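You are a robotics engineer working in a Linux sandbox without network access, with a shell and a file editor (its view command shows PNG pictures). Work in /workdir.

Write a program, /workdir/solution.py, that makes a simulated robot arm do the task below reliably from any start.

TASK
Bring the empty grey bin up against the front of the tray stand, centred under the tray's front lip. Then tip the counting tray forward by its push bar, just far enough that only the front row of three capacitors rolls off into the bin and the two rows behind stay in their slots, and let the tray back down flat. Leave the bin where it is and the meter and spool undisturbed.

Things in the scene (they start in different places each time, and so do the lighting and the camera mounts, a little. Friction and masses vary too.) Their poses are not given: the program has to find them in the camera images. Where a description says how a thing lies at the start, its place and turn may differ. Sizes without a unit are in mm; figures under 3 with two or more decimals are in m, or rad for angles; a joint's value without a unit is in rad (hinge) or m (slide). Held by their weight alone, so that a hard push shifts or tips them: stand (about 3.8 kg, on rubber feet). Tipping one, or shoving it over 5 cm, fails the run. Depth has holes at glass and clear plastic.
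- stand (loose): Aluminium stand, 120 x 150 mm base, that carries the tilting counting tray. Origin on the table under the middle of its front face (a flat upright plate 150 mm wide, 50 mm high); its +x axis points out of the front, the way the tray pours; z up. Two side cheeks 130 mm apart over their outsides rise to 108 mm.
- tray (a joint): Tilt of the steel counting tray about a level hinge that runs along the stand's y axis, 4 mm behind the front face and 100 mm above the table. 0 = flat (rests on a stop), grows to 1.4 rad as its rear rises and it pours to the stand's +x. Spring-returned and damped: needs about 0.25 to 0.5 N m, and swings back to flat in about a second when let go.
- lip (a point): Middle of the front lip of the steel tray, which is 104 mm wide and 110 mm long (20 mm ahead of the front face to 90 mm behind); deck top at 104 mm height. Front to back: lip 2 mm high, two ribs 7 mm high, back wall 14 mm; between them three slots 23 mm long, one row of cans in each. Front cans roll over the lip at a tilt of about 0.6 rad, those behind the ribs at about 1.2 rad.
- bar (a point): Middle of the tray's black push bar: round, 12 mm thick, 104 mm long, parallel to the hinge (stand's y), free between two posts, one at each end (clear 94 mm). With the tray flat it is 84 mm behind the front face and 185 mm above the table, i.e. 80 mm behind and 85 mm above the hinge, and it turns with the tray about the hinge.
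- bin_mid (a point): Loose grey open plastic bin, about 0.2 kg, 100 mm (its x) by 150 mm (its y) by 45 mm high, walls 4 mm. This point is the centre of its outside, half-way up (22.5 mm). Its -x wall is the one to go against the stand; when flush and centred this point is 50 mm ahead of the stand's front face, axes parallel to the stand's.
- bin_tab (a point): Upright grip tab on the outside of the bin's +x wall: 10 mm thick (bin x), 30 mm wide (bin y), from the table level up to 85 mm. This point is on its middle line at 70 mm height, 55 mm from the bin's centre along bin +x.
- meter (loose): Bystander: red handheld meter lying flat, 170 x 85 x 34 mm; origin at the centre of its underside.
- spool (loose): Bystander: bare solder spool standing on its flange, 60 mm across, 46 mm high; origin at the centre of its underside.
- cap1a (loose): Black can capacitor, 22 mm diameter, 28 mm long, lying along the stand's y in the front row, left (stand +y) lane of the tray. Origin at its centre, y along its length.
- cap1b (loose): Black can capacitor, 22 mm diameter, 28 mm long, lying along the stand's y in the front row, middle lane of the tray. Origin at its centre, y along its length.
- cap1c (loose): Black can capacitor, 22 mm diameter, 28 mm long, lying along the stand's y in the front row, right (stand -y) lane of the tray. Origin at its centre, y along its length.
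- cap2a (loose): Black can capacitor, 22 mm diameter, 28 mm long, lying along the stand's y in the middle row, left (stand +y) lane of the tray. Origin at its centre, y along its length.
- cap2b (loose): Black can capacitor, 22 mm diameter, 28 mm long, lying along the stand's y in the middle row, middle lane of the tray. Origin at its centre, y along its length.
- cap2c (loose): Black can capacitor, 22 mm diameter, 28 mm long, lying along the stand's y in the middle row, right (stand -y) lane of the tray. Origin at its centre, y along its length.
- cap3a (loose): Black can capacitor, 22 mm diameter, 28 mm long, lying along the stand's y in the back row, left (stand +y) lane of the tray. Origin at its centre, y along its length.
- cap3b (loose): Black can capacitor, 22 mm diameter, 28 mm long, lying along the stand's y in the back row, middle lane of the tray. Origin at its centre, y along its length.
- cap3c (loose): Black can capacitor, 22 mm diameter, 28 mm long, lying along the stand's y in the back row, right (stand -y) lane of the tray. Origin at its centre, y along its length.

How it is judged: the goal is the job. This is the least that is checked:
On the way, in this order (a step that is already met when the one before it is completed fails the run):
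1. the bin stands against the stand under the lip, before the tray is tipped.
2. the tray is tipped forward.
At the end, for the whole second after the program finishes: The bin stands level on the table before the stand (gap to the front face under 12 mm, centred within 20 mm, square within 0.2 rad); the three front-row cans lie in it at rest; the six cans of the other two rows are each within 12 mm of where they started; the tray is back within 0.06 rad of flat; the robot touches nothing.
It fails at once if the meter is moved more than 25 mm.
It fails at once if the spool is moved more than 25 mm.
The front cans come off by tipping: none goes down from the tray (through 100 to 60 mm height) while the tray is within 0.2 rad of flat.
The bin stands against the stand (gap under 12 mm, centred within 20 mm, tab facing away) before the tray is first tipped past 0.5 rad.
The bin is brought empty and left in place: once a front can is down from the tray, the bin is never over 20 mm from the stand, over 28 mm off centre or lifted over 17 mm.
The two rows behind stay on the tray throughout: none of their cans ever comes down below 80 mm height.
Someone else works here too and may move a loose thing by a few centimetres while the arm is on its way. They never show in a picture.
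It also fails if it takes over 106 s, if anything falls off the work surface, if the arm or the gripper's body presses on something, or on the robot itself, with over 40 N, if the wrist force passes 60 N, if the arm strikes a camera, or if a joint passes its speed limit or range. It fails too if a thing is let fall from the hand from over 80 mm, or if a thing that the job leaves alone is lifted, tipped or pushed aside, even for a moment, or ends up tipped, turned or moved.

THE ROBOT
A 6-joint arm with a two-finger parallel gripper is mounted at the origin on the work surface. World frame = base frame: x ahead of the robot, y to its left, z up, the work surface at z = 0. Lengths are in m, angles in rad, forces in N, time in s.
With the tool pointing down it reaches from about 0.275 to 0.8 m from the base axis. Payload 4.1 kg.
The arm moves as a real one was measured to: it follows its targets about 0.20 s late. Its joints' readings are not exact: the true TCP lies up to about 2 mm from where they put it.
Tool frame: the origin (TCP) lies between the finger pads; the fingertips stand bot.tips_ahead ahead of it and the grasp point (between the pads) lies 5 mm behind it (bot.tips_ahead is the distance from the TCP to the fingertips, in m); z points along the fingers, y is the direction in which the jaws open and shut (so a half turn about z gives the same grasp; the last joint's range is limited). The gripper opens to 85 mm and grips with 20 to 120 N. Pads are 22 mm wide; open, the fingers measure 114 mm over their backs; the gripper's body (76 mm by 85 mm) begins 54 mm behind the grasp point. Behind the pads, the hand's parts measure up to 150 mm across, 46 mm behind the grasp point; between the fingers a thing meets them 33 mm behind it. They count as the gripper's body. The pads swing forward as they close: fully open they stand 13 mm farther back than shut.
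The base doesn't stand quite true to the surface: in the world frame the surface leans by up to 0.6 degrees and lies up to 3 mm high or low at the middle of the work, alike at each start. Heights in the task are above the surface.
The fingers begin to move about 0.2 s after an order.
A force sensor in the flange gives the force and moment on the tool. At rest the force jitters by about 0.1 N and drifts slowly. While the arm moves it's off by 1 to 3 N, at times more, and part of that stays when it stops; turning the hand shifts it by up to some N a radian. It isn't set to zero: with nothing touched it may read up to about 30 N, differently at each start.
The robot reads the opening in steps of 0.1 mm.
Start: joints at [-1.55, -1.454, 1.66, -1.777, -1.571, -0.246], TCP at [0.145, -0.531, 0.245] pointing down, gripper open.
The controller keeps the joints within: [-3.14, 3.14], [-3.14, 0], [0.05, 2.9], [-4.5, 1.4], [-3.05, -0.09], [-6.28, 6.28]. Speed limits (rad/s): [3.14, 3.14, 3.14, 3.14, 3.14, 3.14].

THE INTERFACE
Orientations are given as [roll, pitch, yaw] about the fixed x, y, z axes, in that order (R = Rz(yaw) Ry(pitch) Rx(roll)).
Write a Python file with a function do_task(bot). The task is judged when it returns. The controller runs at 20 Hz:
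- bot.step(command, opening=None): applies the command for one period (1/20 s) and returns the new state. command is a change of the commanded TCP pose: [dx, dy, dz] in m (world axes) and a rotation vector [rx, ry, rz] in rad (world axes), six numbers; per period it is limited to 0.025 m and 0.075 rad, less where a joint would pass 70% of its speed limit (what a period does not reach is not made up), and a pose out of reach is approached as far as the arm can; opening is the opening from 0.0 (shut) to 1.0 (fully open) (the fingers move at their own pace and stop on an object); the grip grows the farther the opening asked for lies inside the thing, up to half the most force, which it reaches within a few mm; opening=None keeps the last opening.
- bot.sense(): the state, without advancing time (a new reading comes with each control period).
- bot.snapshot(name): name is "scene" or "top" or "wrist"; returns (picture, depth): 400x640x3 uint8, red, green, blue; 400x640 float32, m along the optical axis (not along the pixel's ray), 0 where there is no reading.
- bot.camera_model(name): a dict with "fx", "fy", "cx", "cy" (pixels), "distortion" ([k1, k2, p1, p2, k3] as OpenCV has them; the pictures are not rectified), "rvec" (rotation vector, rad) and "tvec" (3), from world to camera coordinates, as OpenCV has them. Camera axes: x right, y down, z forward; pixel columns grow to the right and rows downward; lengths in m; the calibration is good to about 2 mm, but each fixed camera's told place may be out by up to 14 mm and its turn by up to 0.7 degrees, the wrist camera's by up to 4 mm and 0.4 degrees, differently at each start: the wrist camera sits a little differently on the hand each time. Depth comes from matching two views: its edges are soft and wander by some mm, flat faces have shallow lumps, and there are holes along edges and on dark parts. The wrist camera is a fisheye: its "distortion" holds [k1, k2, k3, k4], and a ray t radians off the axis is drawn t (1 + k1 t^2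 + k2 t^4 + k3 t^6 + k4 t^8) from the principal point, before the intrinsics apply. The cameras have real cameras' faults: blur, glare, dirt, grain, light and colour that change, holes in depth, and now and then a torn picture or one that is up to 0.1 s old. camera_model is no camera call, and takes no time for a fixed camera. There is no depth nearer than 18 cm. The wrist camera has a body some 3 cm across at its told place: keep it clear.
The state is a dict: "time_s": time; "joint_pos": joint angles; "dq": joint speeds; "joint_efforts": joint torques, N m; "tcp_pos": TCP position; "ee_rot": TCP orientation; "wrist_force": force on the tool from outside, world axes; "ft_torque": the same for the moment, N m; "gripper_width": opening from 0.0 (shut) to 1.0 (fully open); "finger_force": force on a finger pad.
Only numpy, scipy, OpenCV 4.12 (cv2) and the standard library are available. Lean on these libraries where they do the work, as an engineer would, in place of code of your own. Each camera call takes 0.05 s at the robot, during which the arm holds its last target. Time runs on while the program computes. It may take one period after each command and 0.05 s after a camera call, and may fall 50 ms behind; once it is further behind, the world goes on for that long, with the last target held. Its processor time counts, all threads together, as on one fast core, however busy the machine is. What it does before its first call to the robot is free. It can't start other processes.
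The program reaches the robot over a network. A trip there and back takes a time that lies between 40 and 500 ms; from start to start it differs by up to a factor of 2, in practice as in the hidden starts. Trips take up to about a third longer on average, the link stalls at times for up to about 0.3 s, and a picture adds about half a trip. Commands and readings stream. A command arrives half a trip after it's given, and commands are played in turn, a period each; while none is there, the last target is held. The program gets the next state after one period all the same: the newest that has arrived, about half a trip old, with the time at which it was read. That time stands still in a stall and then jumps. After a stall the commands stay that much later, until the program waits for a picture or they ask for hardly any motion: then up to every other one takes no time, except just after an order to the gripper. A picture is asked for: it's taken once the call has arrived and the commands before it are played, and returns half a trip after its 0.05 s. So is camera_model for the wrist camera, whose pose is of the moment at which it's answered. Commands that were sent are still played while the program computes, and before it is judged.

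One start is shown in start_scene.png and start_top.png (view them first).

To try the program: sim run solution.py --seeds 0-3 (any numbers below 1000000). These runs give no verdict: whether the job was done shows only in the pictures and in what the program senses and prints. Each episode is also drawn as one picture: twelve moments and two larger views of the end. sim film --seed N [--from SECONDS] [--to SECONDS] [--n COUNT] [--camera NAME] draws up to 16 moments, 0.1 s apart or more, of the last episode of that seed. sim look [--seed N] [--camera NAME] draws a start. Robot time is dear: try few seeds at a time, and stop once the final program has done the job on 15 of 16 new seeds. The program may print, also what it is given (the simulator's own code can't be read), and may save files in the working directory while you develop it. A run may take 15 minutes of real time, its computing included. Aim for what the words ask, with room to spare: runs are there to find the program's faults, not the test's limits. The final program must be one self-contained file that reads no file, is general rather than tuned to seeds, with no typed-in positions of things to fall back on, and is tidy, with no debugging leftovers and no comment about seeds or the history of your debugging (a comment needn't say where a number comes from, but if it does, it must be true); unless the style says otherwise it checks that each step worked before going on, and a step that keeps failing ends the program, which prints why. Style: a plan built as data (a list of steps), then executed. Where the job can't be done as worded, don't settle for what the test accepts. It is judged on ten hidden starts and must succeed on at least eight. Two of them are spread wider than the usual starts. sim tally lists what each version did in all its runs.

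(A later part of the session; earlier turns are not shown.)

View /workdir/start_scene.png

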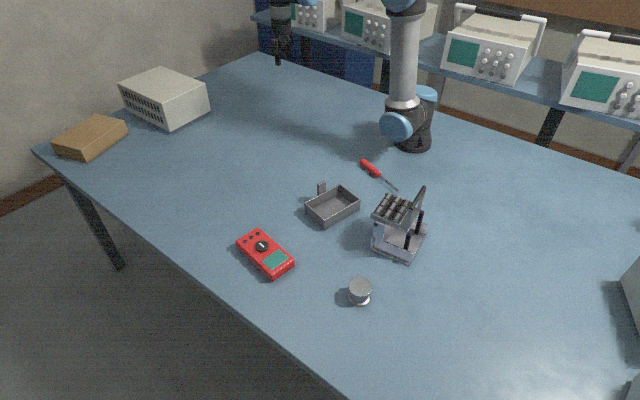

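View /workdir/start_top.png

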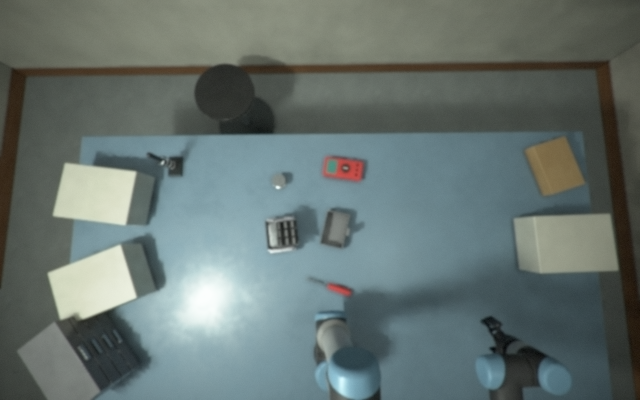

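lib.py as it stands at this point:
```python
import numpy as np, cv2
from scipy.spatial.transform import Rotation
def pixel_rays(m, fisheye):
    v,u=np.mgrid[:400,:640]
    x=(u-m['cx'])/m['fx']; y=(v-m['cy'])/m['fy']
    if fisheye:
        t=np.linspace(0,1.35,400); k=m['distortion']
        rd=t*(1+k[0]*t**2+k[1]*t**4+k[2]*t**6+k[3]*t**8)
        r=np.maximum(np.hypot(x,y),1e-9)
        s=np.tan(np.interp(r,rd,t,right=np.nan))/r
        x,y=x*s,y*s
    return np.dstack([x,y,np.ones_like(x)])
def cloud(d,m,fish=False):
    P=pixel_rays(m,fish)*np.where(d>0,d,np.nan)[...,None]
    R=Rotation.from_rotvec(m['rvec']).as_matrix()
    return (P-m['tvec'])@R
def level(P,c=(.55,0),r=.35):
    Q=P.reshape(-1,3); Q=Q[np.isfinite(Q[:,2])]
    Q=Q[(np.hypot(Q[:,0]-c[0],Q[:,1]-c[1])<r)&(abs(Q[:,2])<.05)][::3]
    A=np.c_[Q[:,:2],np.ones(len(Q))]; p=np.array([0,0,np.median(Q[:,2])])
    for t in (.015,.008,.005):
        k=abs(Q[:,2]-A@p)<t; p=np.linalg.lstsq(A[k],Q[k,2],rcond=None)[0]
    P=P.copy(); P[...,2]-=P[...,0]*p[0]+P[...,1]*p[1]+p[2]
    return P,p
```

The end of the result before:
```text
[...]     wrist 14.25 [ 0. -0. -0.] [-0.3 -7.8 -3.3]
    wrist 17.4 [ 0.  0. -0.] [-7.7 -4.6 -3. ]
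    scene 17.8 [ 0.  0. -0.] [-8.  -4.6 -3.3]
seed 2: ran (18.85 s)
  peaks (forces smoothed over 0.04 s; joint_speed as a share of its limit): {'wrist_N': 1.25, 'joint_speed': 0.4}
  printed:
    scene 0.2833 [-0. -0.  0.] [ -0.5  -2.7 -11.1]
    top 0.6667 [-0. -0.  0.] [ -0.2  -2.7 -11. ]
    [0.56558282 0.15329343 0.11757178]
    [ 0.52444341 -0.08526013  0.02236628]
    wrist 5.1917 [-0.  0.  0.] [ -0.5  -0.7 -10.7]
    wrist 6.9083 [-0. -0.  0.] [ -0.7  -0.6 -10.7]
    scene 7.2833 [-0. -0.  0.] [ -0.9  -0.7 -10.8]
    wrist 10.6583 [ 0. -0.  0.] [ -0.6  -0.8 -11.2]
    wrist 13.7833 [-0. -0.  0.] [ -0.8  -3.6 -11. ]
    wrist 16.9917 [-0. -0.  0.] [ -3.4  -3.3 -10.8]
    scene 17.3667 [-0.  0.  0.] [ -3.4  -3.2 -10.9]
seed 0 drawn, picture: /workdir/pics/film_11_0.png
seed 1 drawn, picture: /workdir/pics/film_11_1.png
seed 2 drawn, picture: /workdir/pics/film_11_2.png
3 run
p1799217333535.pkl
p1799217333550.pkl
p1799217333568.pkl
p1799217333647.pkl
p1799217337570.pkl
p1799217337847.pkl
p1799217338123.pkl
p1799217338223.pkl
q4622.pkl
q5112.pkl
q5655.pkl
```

```bash
cd /workdir; cat > v2.py <<'E'
from lib import *
import pickle,glob
for j,f in enumerate(sorted(glob.glob('d/q*.pkl'))):
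    o=[x for x in pickle.load(open(f,'rb')) if x[0]=='wrist']
    A=[];B=[]
    for n,im,d,m,s in o:
        P,p=level(cloud(d,m,True),s['tcp_pos'][:2],.25); print(p, p@np.r_[s['tcp_pos'][:2],1])
        h=cv2.applyColorMap(np.clip((np.nan_to_num(P[...,2])+.02)/.22*255,0,255).astype('u1'),cv2.COLORMAP_TURBO);h[d==0]=0
        A.append(cv2.resize(im[70:250,220:420,::-1],None,fx=2,fy=2,interpolation=2));B.append(cv2.resize(h[70:250,220:420],None,fx=2,fy=2,interpolation=0))
    I=np.vstack([np.hstack(A),np.hstack(B)]) if j==0 else np.vstack([I,np.hstack(A),np.hstack(B)])
cv2.imwrite('pics/w.png',I[:1440])
E
python3 v2.py
```

View /workdir/pics/w.png

View /workdir/pics/film_11_0.png

```text
[-0.00547884  0.00446893  0.0040796 ] 0.0017335063047002365
[-0.00553983  0.00488486  0.00387542] 0.0014706251709781658
[-0.00346628 -0.00053309  0.00375275] 0.0023109095045077354
[ 0.00488234 -0.00200555  0.00014143] 0.0020281940781066814
[ 0.00014488 -0.00922355  0.00300448] 0.0018397628794377756
[-0.00361419 -0.00055639  0.00149863] -0.00027677562026533296
[-0.00479065  0.00091014  0.00234443] -4.566494219303101e-05
[-0.00113347 -0.00211758  0.00122136] 0.000379195716798085
[ 0.00216016 -0.00171716 -0.00046951] 0.00027443403461910727
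[ 0.00178039 -0.00664592  0.00023042] 0.00019716299060380685
[-0.00287757 -0.00450002  0.00081983] -0.00011286900934841628
[-0.00361317 -0.00403994  0.00091881] -0.000389557518615376
[-0.00157925 -0.00818793  0.00213902] 0.00034214316811092367
[-0.00353283 -0.0028415   0.00272381] 0.00023330957477076843
[-0.00180898 -0.000969    0.00125382] -9.968535558267612e-06
```

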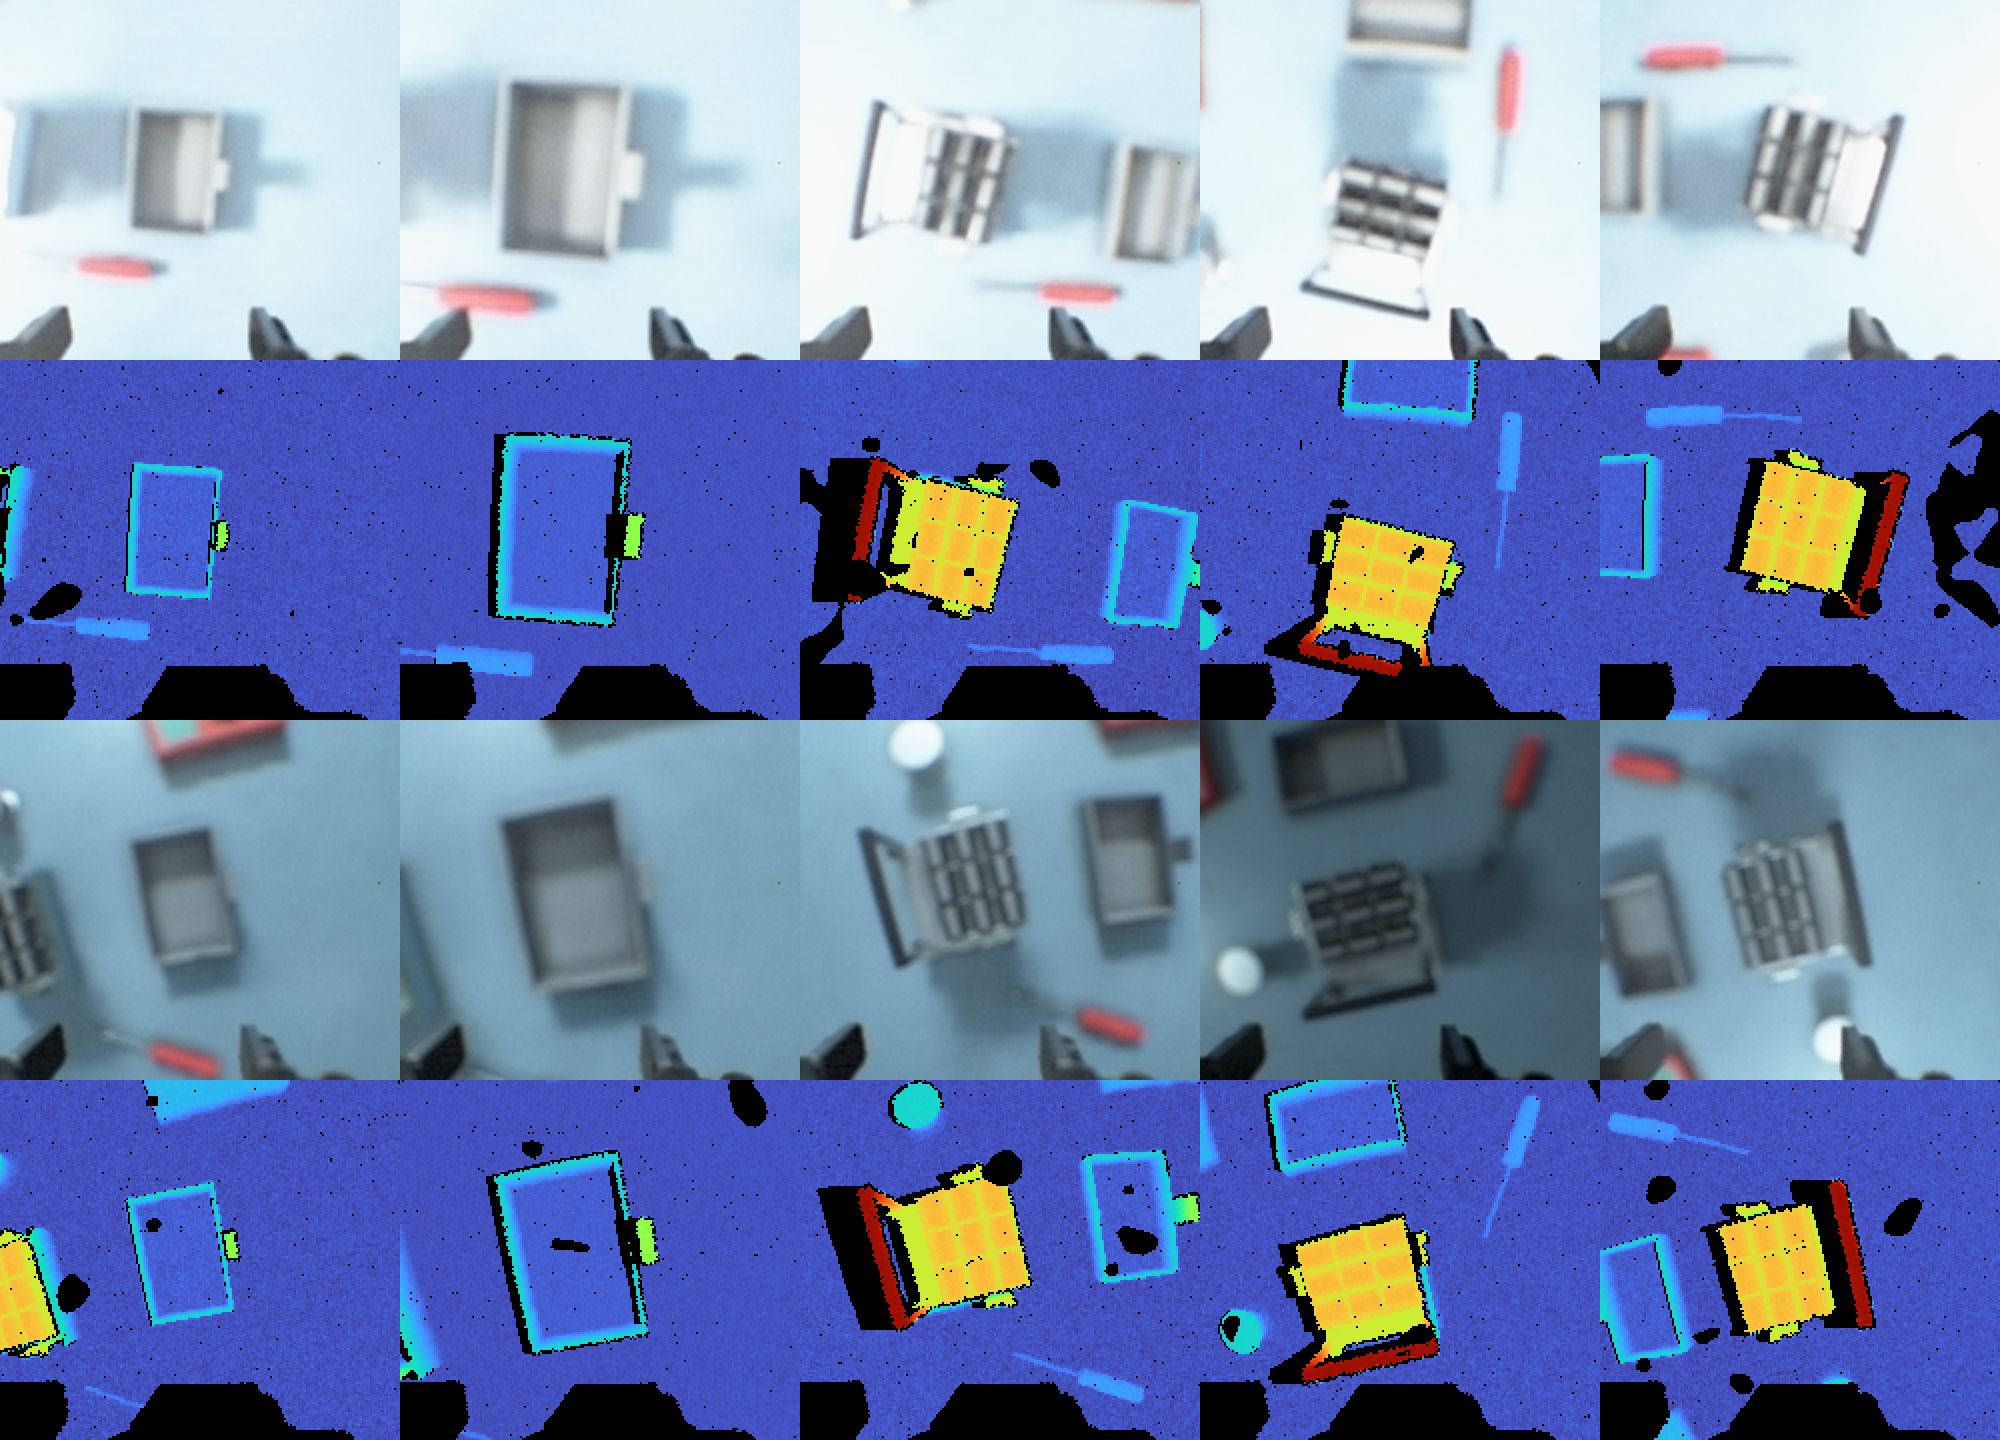

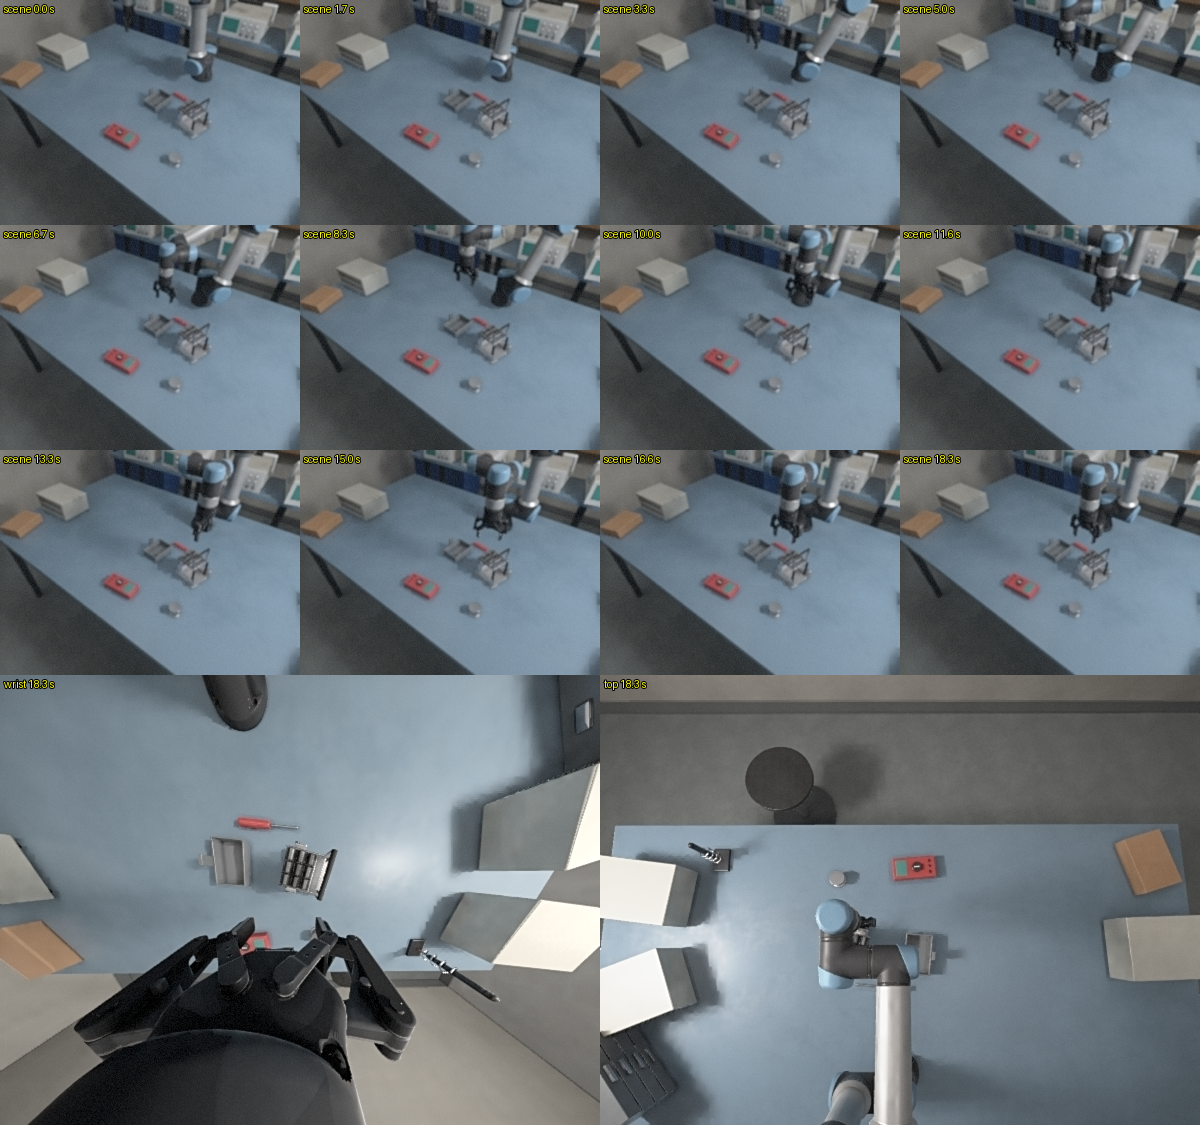

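```bash
cd /workdir; cat > fit.py <<'E'
from lib import *
from scipy.optimize import least_squares
from scipy import ndimage
def box(x0,x1,y0,y1,z0,z1,r=0):
    lo,hi=np.array([x0,y0,z0])/1e3,np.array([x1,y1,z1])/1e3
    return np.r_[(lo+hi)/2,(hi-lo)/2,r/1e3]
def dist(parts,p):
    out=np.full(len(p),np.inf)
    for b in parts:
        rad=np.array([b[6],0,b[6]])
        q=np.abs(p-b[:3])-b[3:6]+rad
        a=np.hypot(np.maximum(q[:,0],0),np.maximum(q[:,2],0))+np.minimum(np.maximum(q[:,0],q[:,2]),0)-b[6]
        out=np.minimum(out,np.hypot(np.maximum(a,0),np.maximum(q[:,1],0))+np.minimum(np.maximum(a,q[:,1]),0))
    return out
BIN=[box(-50,-46,-75,75,0,45),box(46,50,-75,75,0,45),box(-50,50,-75,-71,0,45),box(-50,50,71,75,0,45),box(50,60,-15,15,0,85)]
STAND=[box(-90,20,-52,52,100,104),box(-90,-78,-52,52,179,191,6),box(-5,0,-75,75,0,50),box(-20,0,-65,-55,0,108),box(-20,0,55,65,0,108),box(-88,-80,47,52,104,185),box(-88,-80,-52,-47,104,185)]+[box(x-11,x+11,-46,46,104,126,11) for x in (6,-20,-46)]
def local(pose,p):
    c,s=np.cos(pose[2]),np.sin(pose[2]); d=p[:,:2]-pose[:2]
    return np.c_[d@[c,s],d@[-s,c],p[:,2]]
def search(parts,P,centre,half,cell,yaws):
    n=int(half/cell); N=2*n+1
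    ij=np.round((P[:,:2]-centre)/cell).astype(int)+n
    k=((ij>=0)&(ij<N)).all(1)
    H=np.full((N,N),-1,'f4'); np.maximum.at(H,tuple(ij[k].T),P[k,2].astype('f4'))
    H=H[tuple(ndimage.distance_transform_edt(H<-.5,return_distances=False,return_indices=True))]
    H=cv2.GaussianBlur(np.clip(H,0,.22),(0,0),.004/cell)
    m=int(.125/cell); g=np.mgrid[-m:m+1,-m:m+1]*cell; G=np.c_[g.reshape(2,-1).T,np.zeros(g[0].size)]
    best=(-1,None)
    for yaw in yaws:
        q=local(np.array([0,0,yaw]),G)[:,:2]; T=np.zeros(len(q),'f4')
        for b in parts: T=np.maximum(T,(abs(q-b[:2])<=b[3:5]+cell/4).all(1)*(b[2]+b[5]))
        T=T.reshape(g[0].shape).astype('f4')
        mask=cv2.dilate(ndimage.binary_fill_holes(cv2.dilate((T>0).astype('u1'),np.ones((3,3)))).astype('u1'),np.ones((3,3)))
        T=cv2.GaussianBlur(T,(0,0),.004/cell)
        r=cv2.matchTemplate(H,T,cv2.TM_SQDIFF,mask=mask.astype('f4'))/np.sum((T*mask)**2)
        i=np.unravel_index(r.argmin(),r.shape)
        if 1-r[i]>best[0]: best=(1-r[i],np.r_[centre+(np.array(i)+m-n)*cell,yaw])
    return best
def refine(parts,P,pose,zmin=.02):
    P=P[(P[:,2]>zmin)&(np.hypot(*(P[:,:2]-pose[:2]).T)<.15)]
    for gate,sc in ((.015,.004),(.007,.0015)):
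        Q=P[abs(dist(parts,local(pose,P)))<gate]; Q=Q[::len(Q)//2500+1]
        r=least_squares(lambda x:dist(parts,local(x,Q)),pose,loss='soft_l1',f_scale=sc,x_scale=[1,1,15],max_nfev=15,ftol=1e-4)
        pose=r.x
    return pose,len(Q),np.std(r.fun)
def pts(d,m,fish,c,r):
    P,p=level(cloud(d,m,fish),c,r); P=P.reshape(-1,3); return P[np.isfinite(P[:,2])]
if __name__=='__main__':
  import pickle,glob,time
  np.set_printoptions(precision=4,suppress=True)
  for f in sorted(glob.glob('d/p*.pkl')):
    (im,d),m=pickle.load(open(f,'rb'))['top']; P=pts(d,m,False,(.55,0),.35); t=time.process_time()
    print([search(M,P,np.array([.55,0]),.55,.005,np.arange(0,6.28,.131)) for M in (STAND,BIN)],time.process_time()-t)
  rows=[]
  for f in sorted(glob.glob('d/q*.pkl')):
    o=pickle.load(open(f,'rb'))
    P=pts(o[1][2],o[1][3],False,(.55,0),.35)
    S,B=[search(M,P,np.array([.55,0]),.55,.005,np.arange(0,6.28,.131))[1] for M in (STAND,BIN)]
    print(f,S,B); allp=[];allb=[]
    for n,im,d,m,s in o:
        P=pts(d,m,n=='wrist',S[:2],.3); res=[]
        for M,g in ((STAND,S),(BIN,B)):
            sc,p=search(M,P,g[:2],.19,.004,g[2]+np.arange(-.4,.41,.1))
            r=refine(M,P,p); res+=[round(sc,2),r[0],r[1],round(r[2],4)]
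            if n=='wrist': (allp if M is STAND else allb).append(local(r[0],P))
        print(n,round(s['ee_rot'][2],1),*res)
    ims=[]
    for A in (np.vstack(allp),np.vstack(allb)):
      A=A[(A[:,2]>.008)&(abs(A[:,:2])<.13).all(1)]; A=A[np.argsort(A[:,2])]
      for a,b,ob in ((0,1,.125),(0,2,.22)):
        I=np.zeros((500,500,3),'u1'); I[::20]=50;I[:,10::20]=50
        u=np.clip((A[:,a]+.125)*2000,0,499).astype(int); v=np.clip((ob-A[:,b])*2000,0,499).astype(int)
        I[v,u]=cv2.applyColorMap(np.clip(A[:,2]*1300,0,255).astype('u1')[:,None],cv2.COLORMAP_TURBO)[:,0]; ims.append(I)
    rows.append(np.hstack(ims))
  cv2.imwrite('pics/m.png',np.vstack(rows))
E
python3 fit.py
```

View /workdir/pics/m.png

```text
[(np.float32(0.87303567), array([0.525, 0.17 , 4.978])), (np.float32(0.71640384), array([ 0.555, -0.005,  4.847]))] 0.35630523300000005
[(np.float32(0.89013016), array([0.57 , 0.125, 4.585])), (np.float32(0.8127417), array([ 0.54 , -0.07 ,  4.192]))] 0.371567317
[(np.float32(0.9075405), array([0.455, 0.135, 4.454])), (np.float32(0.7620291), array([ 0.435, -0.07 ,  4.585]))] 0.3654994599999999
[(np.float32(0.8933651), array([0.57 , 0.125, 4.716])), (np.float32(0.787921), array([ 0.57 , -0.035,  4.454]))] 0.3627117420000001
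[(np.float32(0.9069548), array([0.545, 0.15 , 4.454])), (np.float32(0.7425145), array([ 0.495, -0.04 ,  4.323]))] 0.3715986459999998
[(np.float32(0.92612326), array([0.605, 0.225, 4.585])), (np.float32(0.7985564), array([0.575, 0.08 , 4.323]))] 0.38978269899999995
[(np.float32(0.93058497), array([0.575, 0.215, 4.716])), (np.float32(0.7429012), array([0.575, 0.045, 4.847]))] 0.37377600599999994
[(np.float32(0.9211686), array([0.52 , 0.13 , 4.716])), (np.float32(0.77918696), array([ 0.51 , -0.095,  4.585]))] 0.37140102699999966
d/q4622.pkl [0.455 0.14  4.454] [ 0.435 -0.075  4.585]
scene -1.3 0.85 [0.4412 0.1366 4.4876] 1139 0.0027 0.03 [ 0.5039 -0.0077  4.2761] 99 0.0028
top -1.3 0.92 [0.4573 0.1361 4.4772] 787 0.0027 0.81 [ 0.4349 -0.072   4.6773] 128 0.0018
wrist 0.0 0.79 [0.4445 0.1298 4.4597] 2187 0.002 0.53 [ 0.4255 -0.0775  4.6295] 711 0.001
wrist 0.0 0.47 [0.4398 0.1283 4.4251] 835 0.0017 0.13 [ 0.4258 -0.0774  4.629 ] 1373 0.0007
scene 0.0 0.86 [0.4415 0.1379 4.4776] 1144 0.0027 0.03 [ 0.5053 -0.0092  4.2717] 87 0.0026
wrist -0.0 0.83 [0.4466 0.1316 4.4563] 1729 0.0019 0.02 [ 0.4278 -0.077   4.6213] 1006 0.0013
wrist -1.6 0.83 [0.4487 0.1332 4.4649] 1682 0.0019 -0.07 [ 0.4973 -0.0083  5.0379] 81 0.0027
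wrist -3.1 0.82 [0.4509 0.1149 4.5809] 2434 0.0035 -0.23 [ 0.4892 -0.0825  4.6309] 478 0.0014
scene -3.1 0.4 [0.4754 0.1296 4.4829] 727 0.0028 -0.44 [ 0.4958 -0.1441  5.0753] 93 0.0025
d/q5112.pkl [0.525 0.165 4.978] [ 0.555 -0.005  4.847]
scene -1.3 0.88 [0.5348 0.1428 4.9702] 1342 0.0025 0.11 [0.6323 0.0641 4.5809] 123 0.0027
top -1.3 0.9 [0.5208 0.1612 4.9491] 760 0.0027 0.75 [ 0.5535 -0.0058  4.8732] 137 0.002
wrist 0.0 0.83 [0.5285 0.1424 4.9439] 1380 0.002 0.51 [ 0.5608 -0.0207  4.8867] 717 0.001
wrist 0.0 0.8 [0.4772 0.219  4.3623] 46 0.0033 0.01 [ 0.561  -0.0206  4.8848] 1426 0.0007
scene 0.0 0.88 [0.5346 0.1422 4.9784] 1314 0.0023 0.09 [0.6235 0.065  4.7089] 99 0.0028
wrist 0.0 0.83 [0.5285 0.1434 4.9489] 1877 0.0018 0.04 [0.4889 0.0616 4.933 ] 181 0.0023
wrist -1.6 0.79 [0.5329 0.1411 4.9485] 1761 0.0019 0.06 [ 0.4978 -0.0349  4.8824] 403 0.0014
wrist -3.1 0.83 [0.5327 0.1146 4.84  ] 2005 0.0032 -0.14 [ 0.4972 -0.0402  4.9003] 414 0.0015
scene -3.1 0.35 [0.5354 0.1431 4.9525] 1280 0.0023 -0.4 [ 0.5905 -0.0199  4.8883] 365 0.002
d/q5655.pkl [0.565 0.13  4.454] [ 0.54  -0.07   4.192]
scene -1.3 0.87 [0.5448 0.1291 4.5344] 1295 0.0027 0.22 [0.5872 0.0116 4.1197] 179 0.0023
top -1.3 0.9 [0.5598 0.1231 4.4992] 731 0.0029 0.83 [ 0.5397 -0.0696  4.1805] 143 0.0021
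wrist 0.0 0.83 [0.5462 0.1139 4.4951] 1275 0.002 0.53 [ 0.5238 -0.0746  4.1854] 697 0.001
wrist 0.0 0.38 [0.541  0.1122 4.5459] 1126 0.0016 0.18 [0.5726 0.0087 4.1863] 546 0.0013
scene 0.0 0.86 [0.5435 0.1302 4.5302] 1263 0.0027 0.14 [0.5893 0.0126 4.1364] 202 0.0026
wrist 0.0 0.82 [0.5474 0.1159 4.4995] 1824 0.0019 0.39 [ 0.5905 -0.0018  4.1795] 265 0.0013
wrist -1.6 0.85 [0.5488 0.1189 4.4998] 1707 0.0019 0.35 [0.5883 0.0035 4.183 ] 285 0.0017
wrist -3.1 0.83 [0.5475 0.0963 4.5257] 2264 0.003 0.3 [0.595  0.0009 4.1853] 285 0.0015
scene -3.1 0.33 [0.6102 0.097  4.7194] 305 0.0034 -0.18 [ 0.6128 -0.1232  5.1836] 90 0.0025
```

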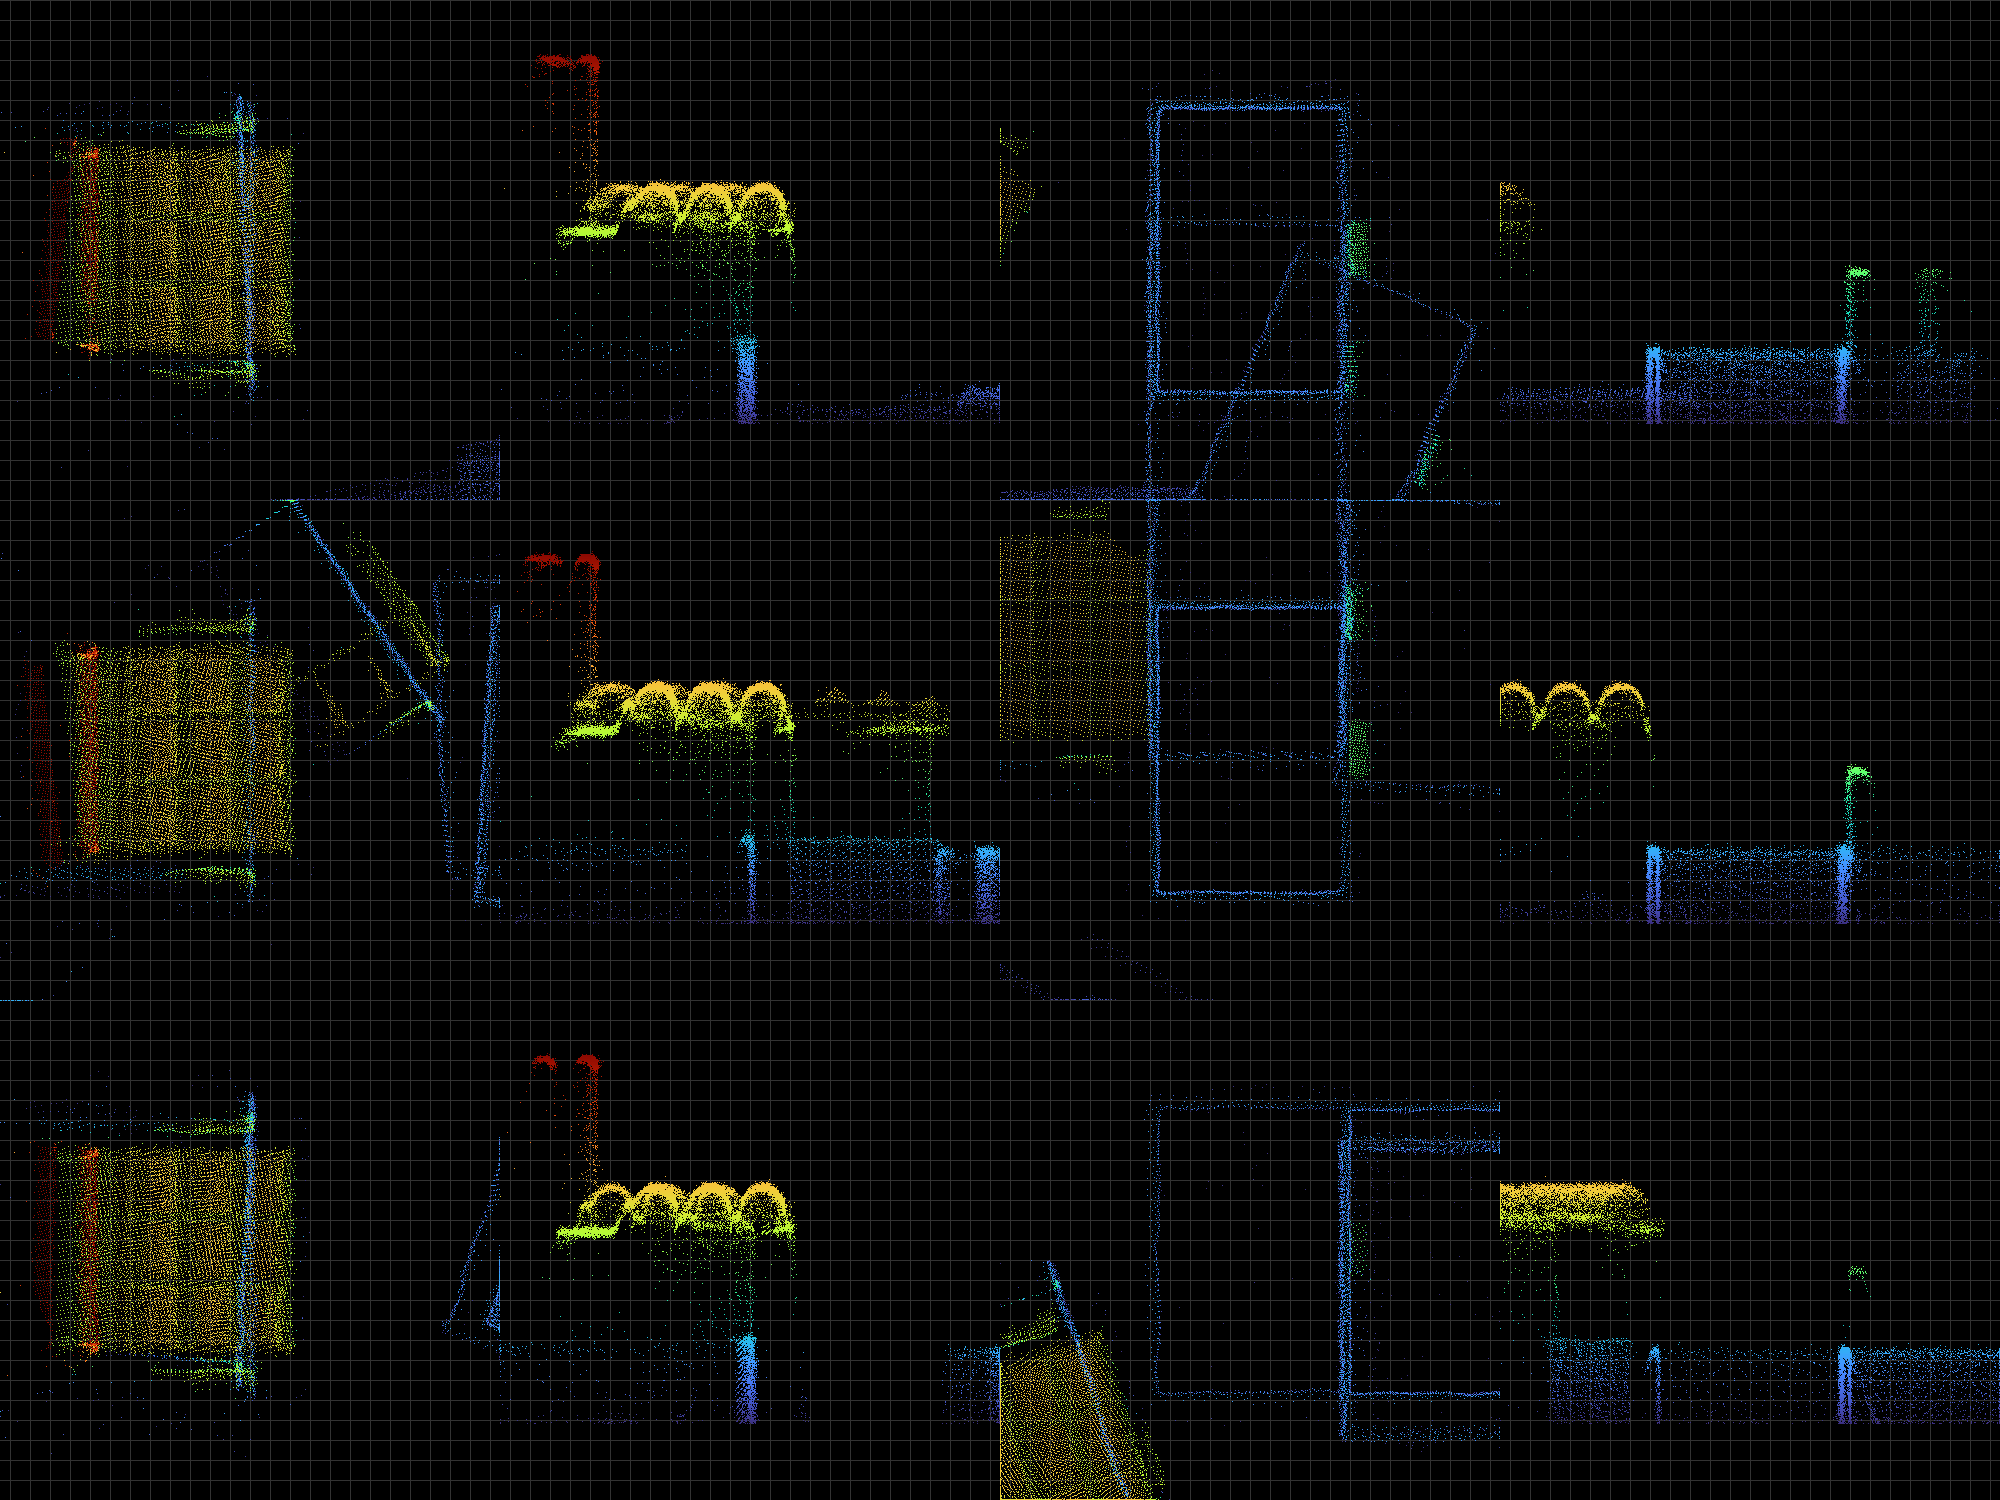

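```bash
cd /workdir; python3 - <<'E'
s=open('fit.py').read()
a=s.index('def search'); b=s.index('def refine')
s=s[:a]+'''
BANDS={id(STAND):[(.095,.135,STAND[:1]),(.165,.205,STAND[1:2])],id(BIN):[(.014,.052,BIN[:4]),(.055,.095,BIN[4:])]}
def search(parts,P,centre,half,cell,yaws):
    bands=BANDS[id(parts)]
    cell=.005
    m=int(.135/cell); n=int(half/cell); N=2*n+1
    ij=np.round((P[:,:2]-centre)/cell).astype(int)+n
    k=((ij>=0)&(ij<N)).all(1)
    occ=np.zeros((N,N,len(bands)),'f4')
    for c,(lo,hi,_) in enumerate(bands): occ[(*ij[k&(P[:,2]>lo)&(P[:,2]<hi)].T,c)]=1
    g=np.mgrid[-m:m+1,-m:m+1]*cell; G=np.c_[g.reshape(2,-1).T,np.zeros(g[0].size)]
    best=(-1,None)
    for yaw in yaws:
        q=local(np.array([0,0,yaw]),G)[:,:2]; T=[]
        for _,_,ps in bands:
            d=np.min([(abs(q-b[:2])-b[3:5]).max(1) for b in ps],0)
            on=np.clip(1-d/.005,0,1); off=(d>.007)&(d<.025)
            T.append((on/on.sum()-off/off.sum()).reshape(g[0].shape))
        r=cv2.matchTemplate(occ,np.dstack(T).astype('f4'),cv2.TM_CCORR)/len(bands)
        i=np.unravel_index(r.argmax(),r.shape)
        if r[i]>best[0]: best=(float(r[i]),np.r_[centre+(np.array(i)+m-n)*cell,yaw])
    return best
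'''+s[b:]
open('fit.py','w').write(s)
E
python3 fit.py
```

View /workdir/pics/m.png

```text
[(0.6766418218612671, array([0.525, 0.16 , 4.978])), (0.5266315937042236, array([ 0.55 , -0.005,  4.978]))] 0.3369441300000001
[(0.621780514717102, array([0.565, 0.12 , 4.585])), (0.6280591487884521, array([ 0.54 , -0.07 ,  4.192]))] 0.3369202600000001
[(0.64137202501297, array([0.455, 0.135, 4.454])), (0.6305220127105713, array([ 0.435, -0.07 ,  4.716]))] 0.3499478650000001
[(0.6843783855438232, array([0.565, 0.115, 4.716])), (0.5556190609931946, array([ 0.57 , -0.035,  4.454]))] 0.33514862300000026
[(0.6190969944000244, array([0.545, 0.145, 4.454])), (0.5561650991439819, array([ 0.49 , -0.035,  4.323]))] 0.32536051499999985
[(0.6326863765716553, array([0.605, 0.22 , 4.585])), (0.6402901411056519, array([0.575, 0.08 , 4.323]))] 0.3264618640000001
[(0.5983750820159912, array([0.565, 0.215, 4.585])), (0.5182445049285889, array([0.57 , 0.045, 4.847]))] 0.3357833000000001
[(0.6155474781990051, array([0.515, 0.13 , 4.716])), (0.5058020353317261, array([ 0.51 , -0.095,  4.585]))] 0.35450179299999984
d/q4622.pkl [0.455 0.135 4.454] [ 0.435 -0.07   4.716]
scene -1.3 0.58 [0.4411 0.1366 4.4842] 1138 0.0027 0.66 [ 0.4184 -0.0723  4.6472] 648 0.002
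top -1.3 0.66 [0.4573 0.1361 4.4772] 788 0.0028 0.51 [ 0.4353 -0.0719  4.6256] 129 0.0017
wrist 0.0 0.6 [0.4445 0.1298 4.4597] 2187 0.002 0.71 [ 0.4255 -0.0775  4.6292] 713 0.001
wrist 0.0 0.02 [0.3941 0.0784 4.186 ] 92 0.0016 0.69 [ 0.4258 -0.0774  4.629 ] 1375 0.0007
scene 0.0 0.59 [0.4415 0.138  4.4724] 1143 0.0027 0.62 [ 0.419  -0.0727  4.6401] 628 0.0021
wrist -0.0 0.73 [0.4466 0.1315 4.4559] 1729 0.0019 0.84 [ 0.4278 -0.0769  4.6213] 1006 0.0013
wrist -1.6 0.71 [0.4485 0.1333 4.4641] 1685 0.0019 0.82 [ 0.4297 -0.0756  4.6268] 1080 0.0011
wrist -3.1 0.79 [0.4499 0.1319 4.4664] 1716 0.0019 0.77 [ 0.431  -0.0775  4.6241] 1065 0.0012
scene -3.1 0.62 [0.4422 0.1369 4.4711] 1149 0.0027 0.6 [ 0.4201 -0.072   4.637 ] 623 0.0022
d/q5112.pkl [0.525 0.16  4.978] [ 0.555 -0.005  4.847]
scene -1.3 0.58 [0.5348 0.1427 4.9688] 1340 0.0025 0.53 [ 0.5686 -0.0236  4.8588] 721 0.0021
top -1.3 0.65 [0.5213 0.1614 4.9536] 759 0.0027 0.49 [ 0.5535 -0.0058  4.8732] 137 0.002
wrist 0.0 0.76 [0.5286 0.1425 4.9441] 1381 0.002 0.74 [ 0.5608 -0.0207  4.8867] 718 0.001
wrist 0.0 0.14 [0.5245 0.1408 4.9442] 1800 0.0016 0.76 [ 0.561  -0.0206  4.8848] 1427 0.0007
scene 0.0 0.57 [0.5347 0.1422 4.9777] 1315 0.0023 0.67 [ 0.5687 -0.0237  4.8909] 765 0.0023
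wrist 0.0 0.81 [0.5288 0.1434 4.9505] 1877 0.0018 0.79 [ 0.5621 -0.021   4.8887] 1050 0.0012
wrist -1.6 0.87 [0.533  0.1411 4.948 ] 1763 0.0019 0.72 [ 0.567  -0.0226  4.8884] 1071 0.001
wrist -3.1 0.78 [0.5303 0.1367 4.9473] 1587 0.0019 0.76 [ 0.5644 -0.028   4.8805] 988 0.0012
scene -3.1 0.58 [0.535  0.1428 4.9597] 1320 0.0024 0.62 [ 0.569  -0.0239  4.8968] 741 0.0021
d/q5655.pkl [0.565 0.12  4.585] [ 0.54  -0.07   4.192]
scene -1.3 0.58 [0.5446 0.1291 4.5338] 1291 0.0027 0.59 [ 0.5193 -0.0585  4.1889] 672 0.0022
top -1.3 0.62 [0.5599 0.1229 4.5019] 731 0.0029 0.58 [ 0.5399 -0.0696  4.186 ] 141 0.0021
wrist 0.0 0.7 [0.5458 0.1139 4.4974] 1275 0.002 0.83 [ 0.5238 -0.0746  4.1854] 698 0.001
wrist 0.0 0.04 [0.4625 0.0864 4.33  ] 175 0.0018 0.81 [ 0.5238 -0.0738  4.1872] 1407 0.0007
scene 0.0 0.59 [0.5433 0.1302 4.5294] 1258 0.0027 0.66 [ 0.5206 -0.0584  4.1968] 708 0.0023
wrist 0.0 0.84 [0.5474 0.1159 4.4993] 1824 0.0019 0.81 [ 0.5246 -0.0738  4.1831] 988 0.0014
wrist -1.6 0.74 [0.5486 0.1189 4.4986] 1714 0.0019 0.78 [ 0.5253 -0.0704  4.1867] 1041 0.0012
wrist -3.1 0.77 [0.5512 0.1181 4.4968] 1663 0.0019 0.77 [ 0.5288 -0.0709  4.1819] 1032 0.0014
scene -3.1 0.62 [0.5443 0.1286 4.5233] 1266 0.0027 0.63 [ 0.5198 -0.0581  4.1728] 713 0.0021
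```

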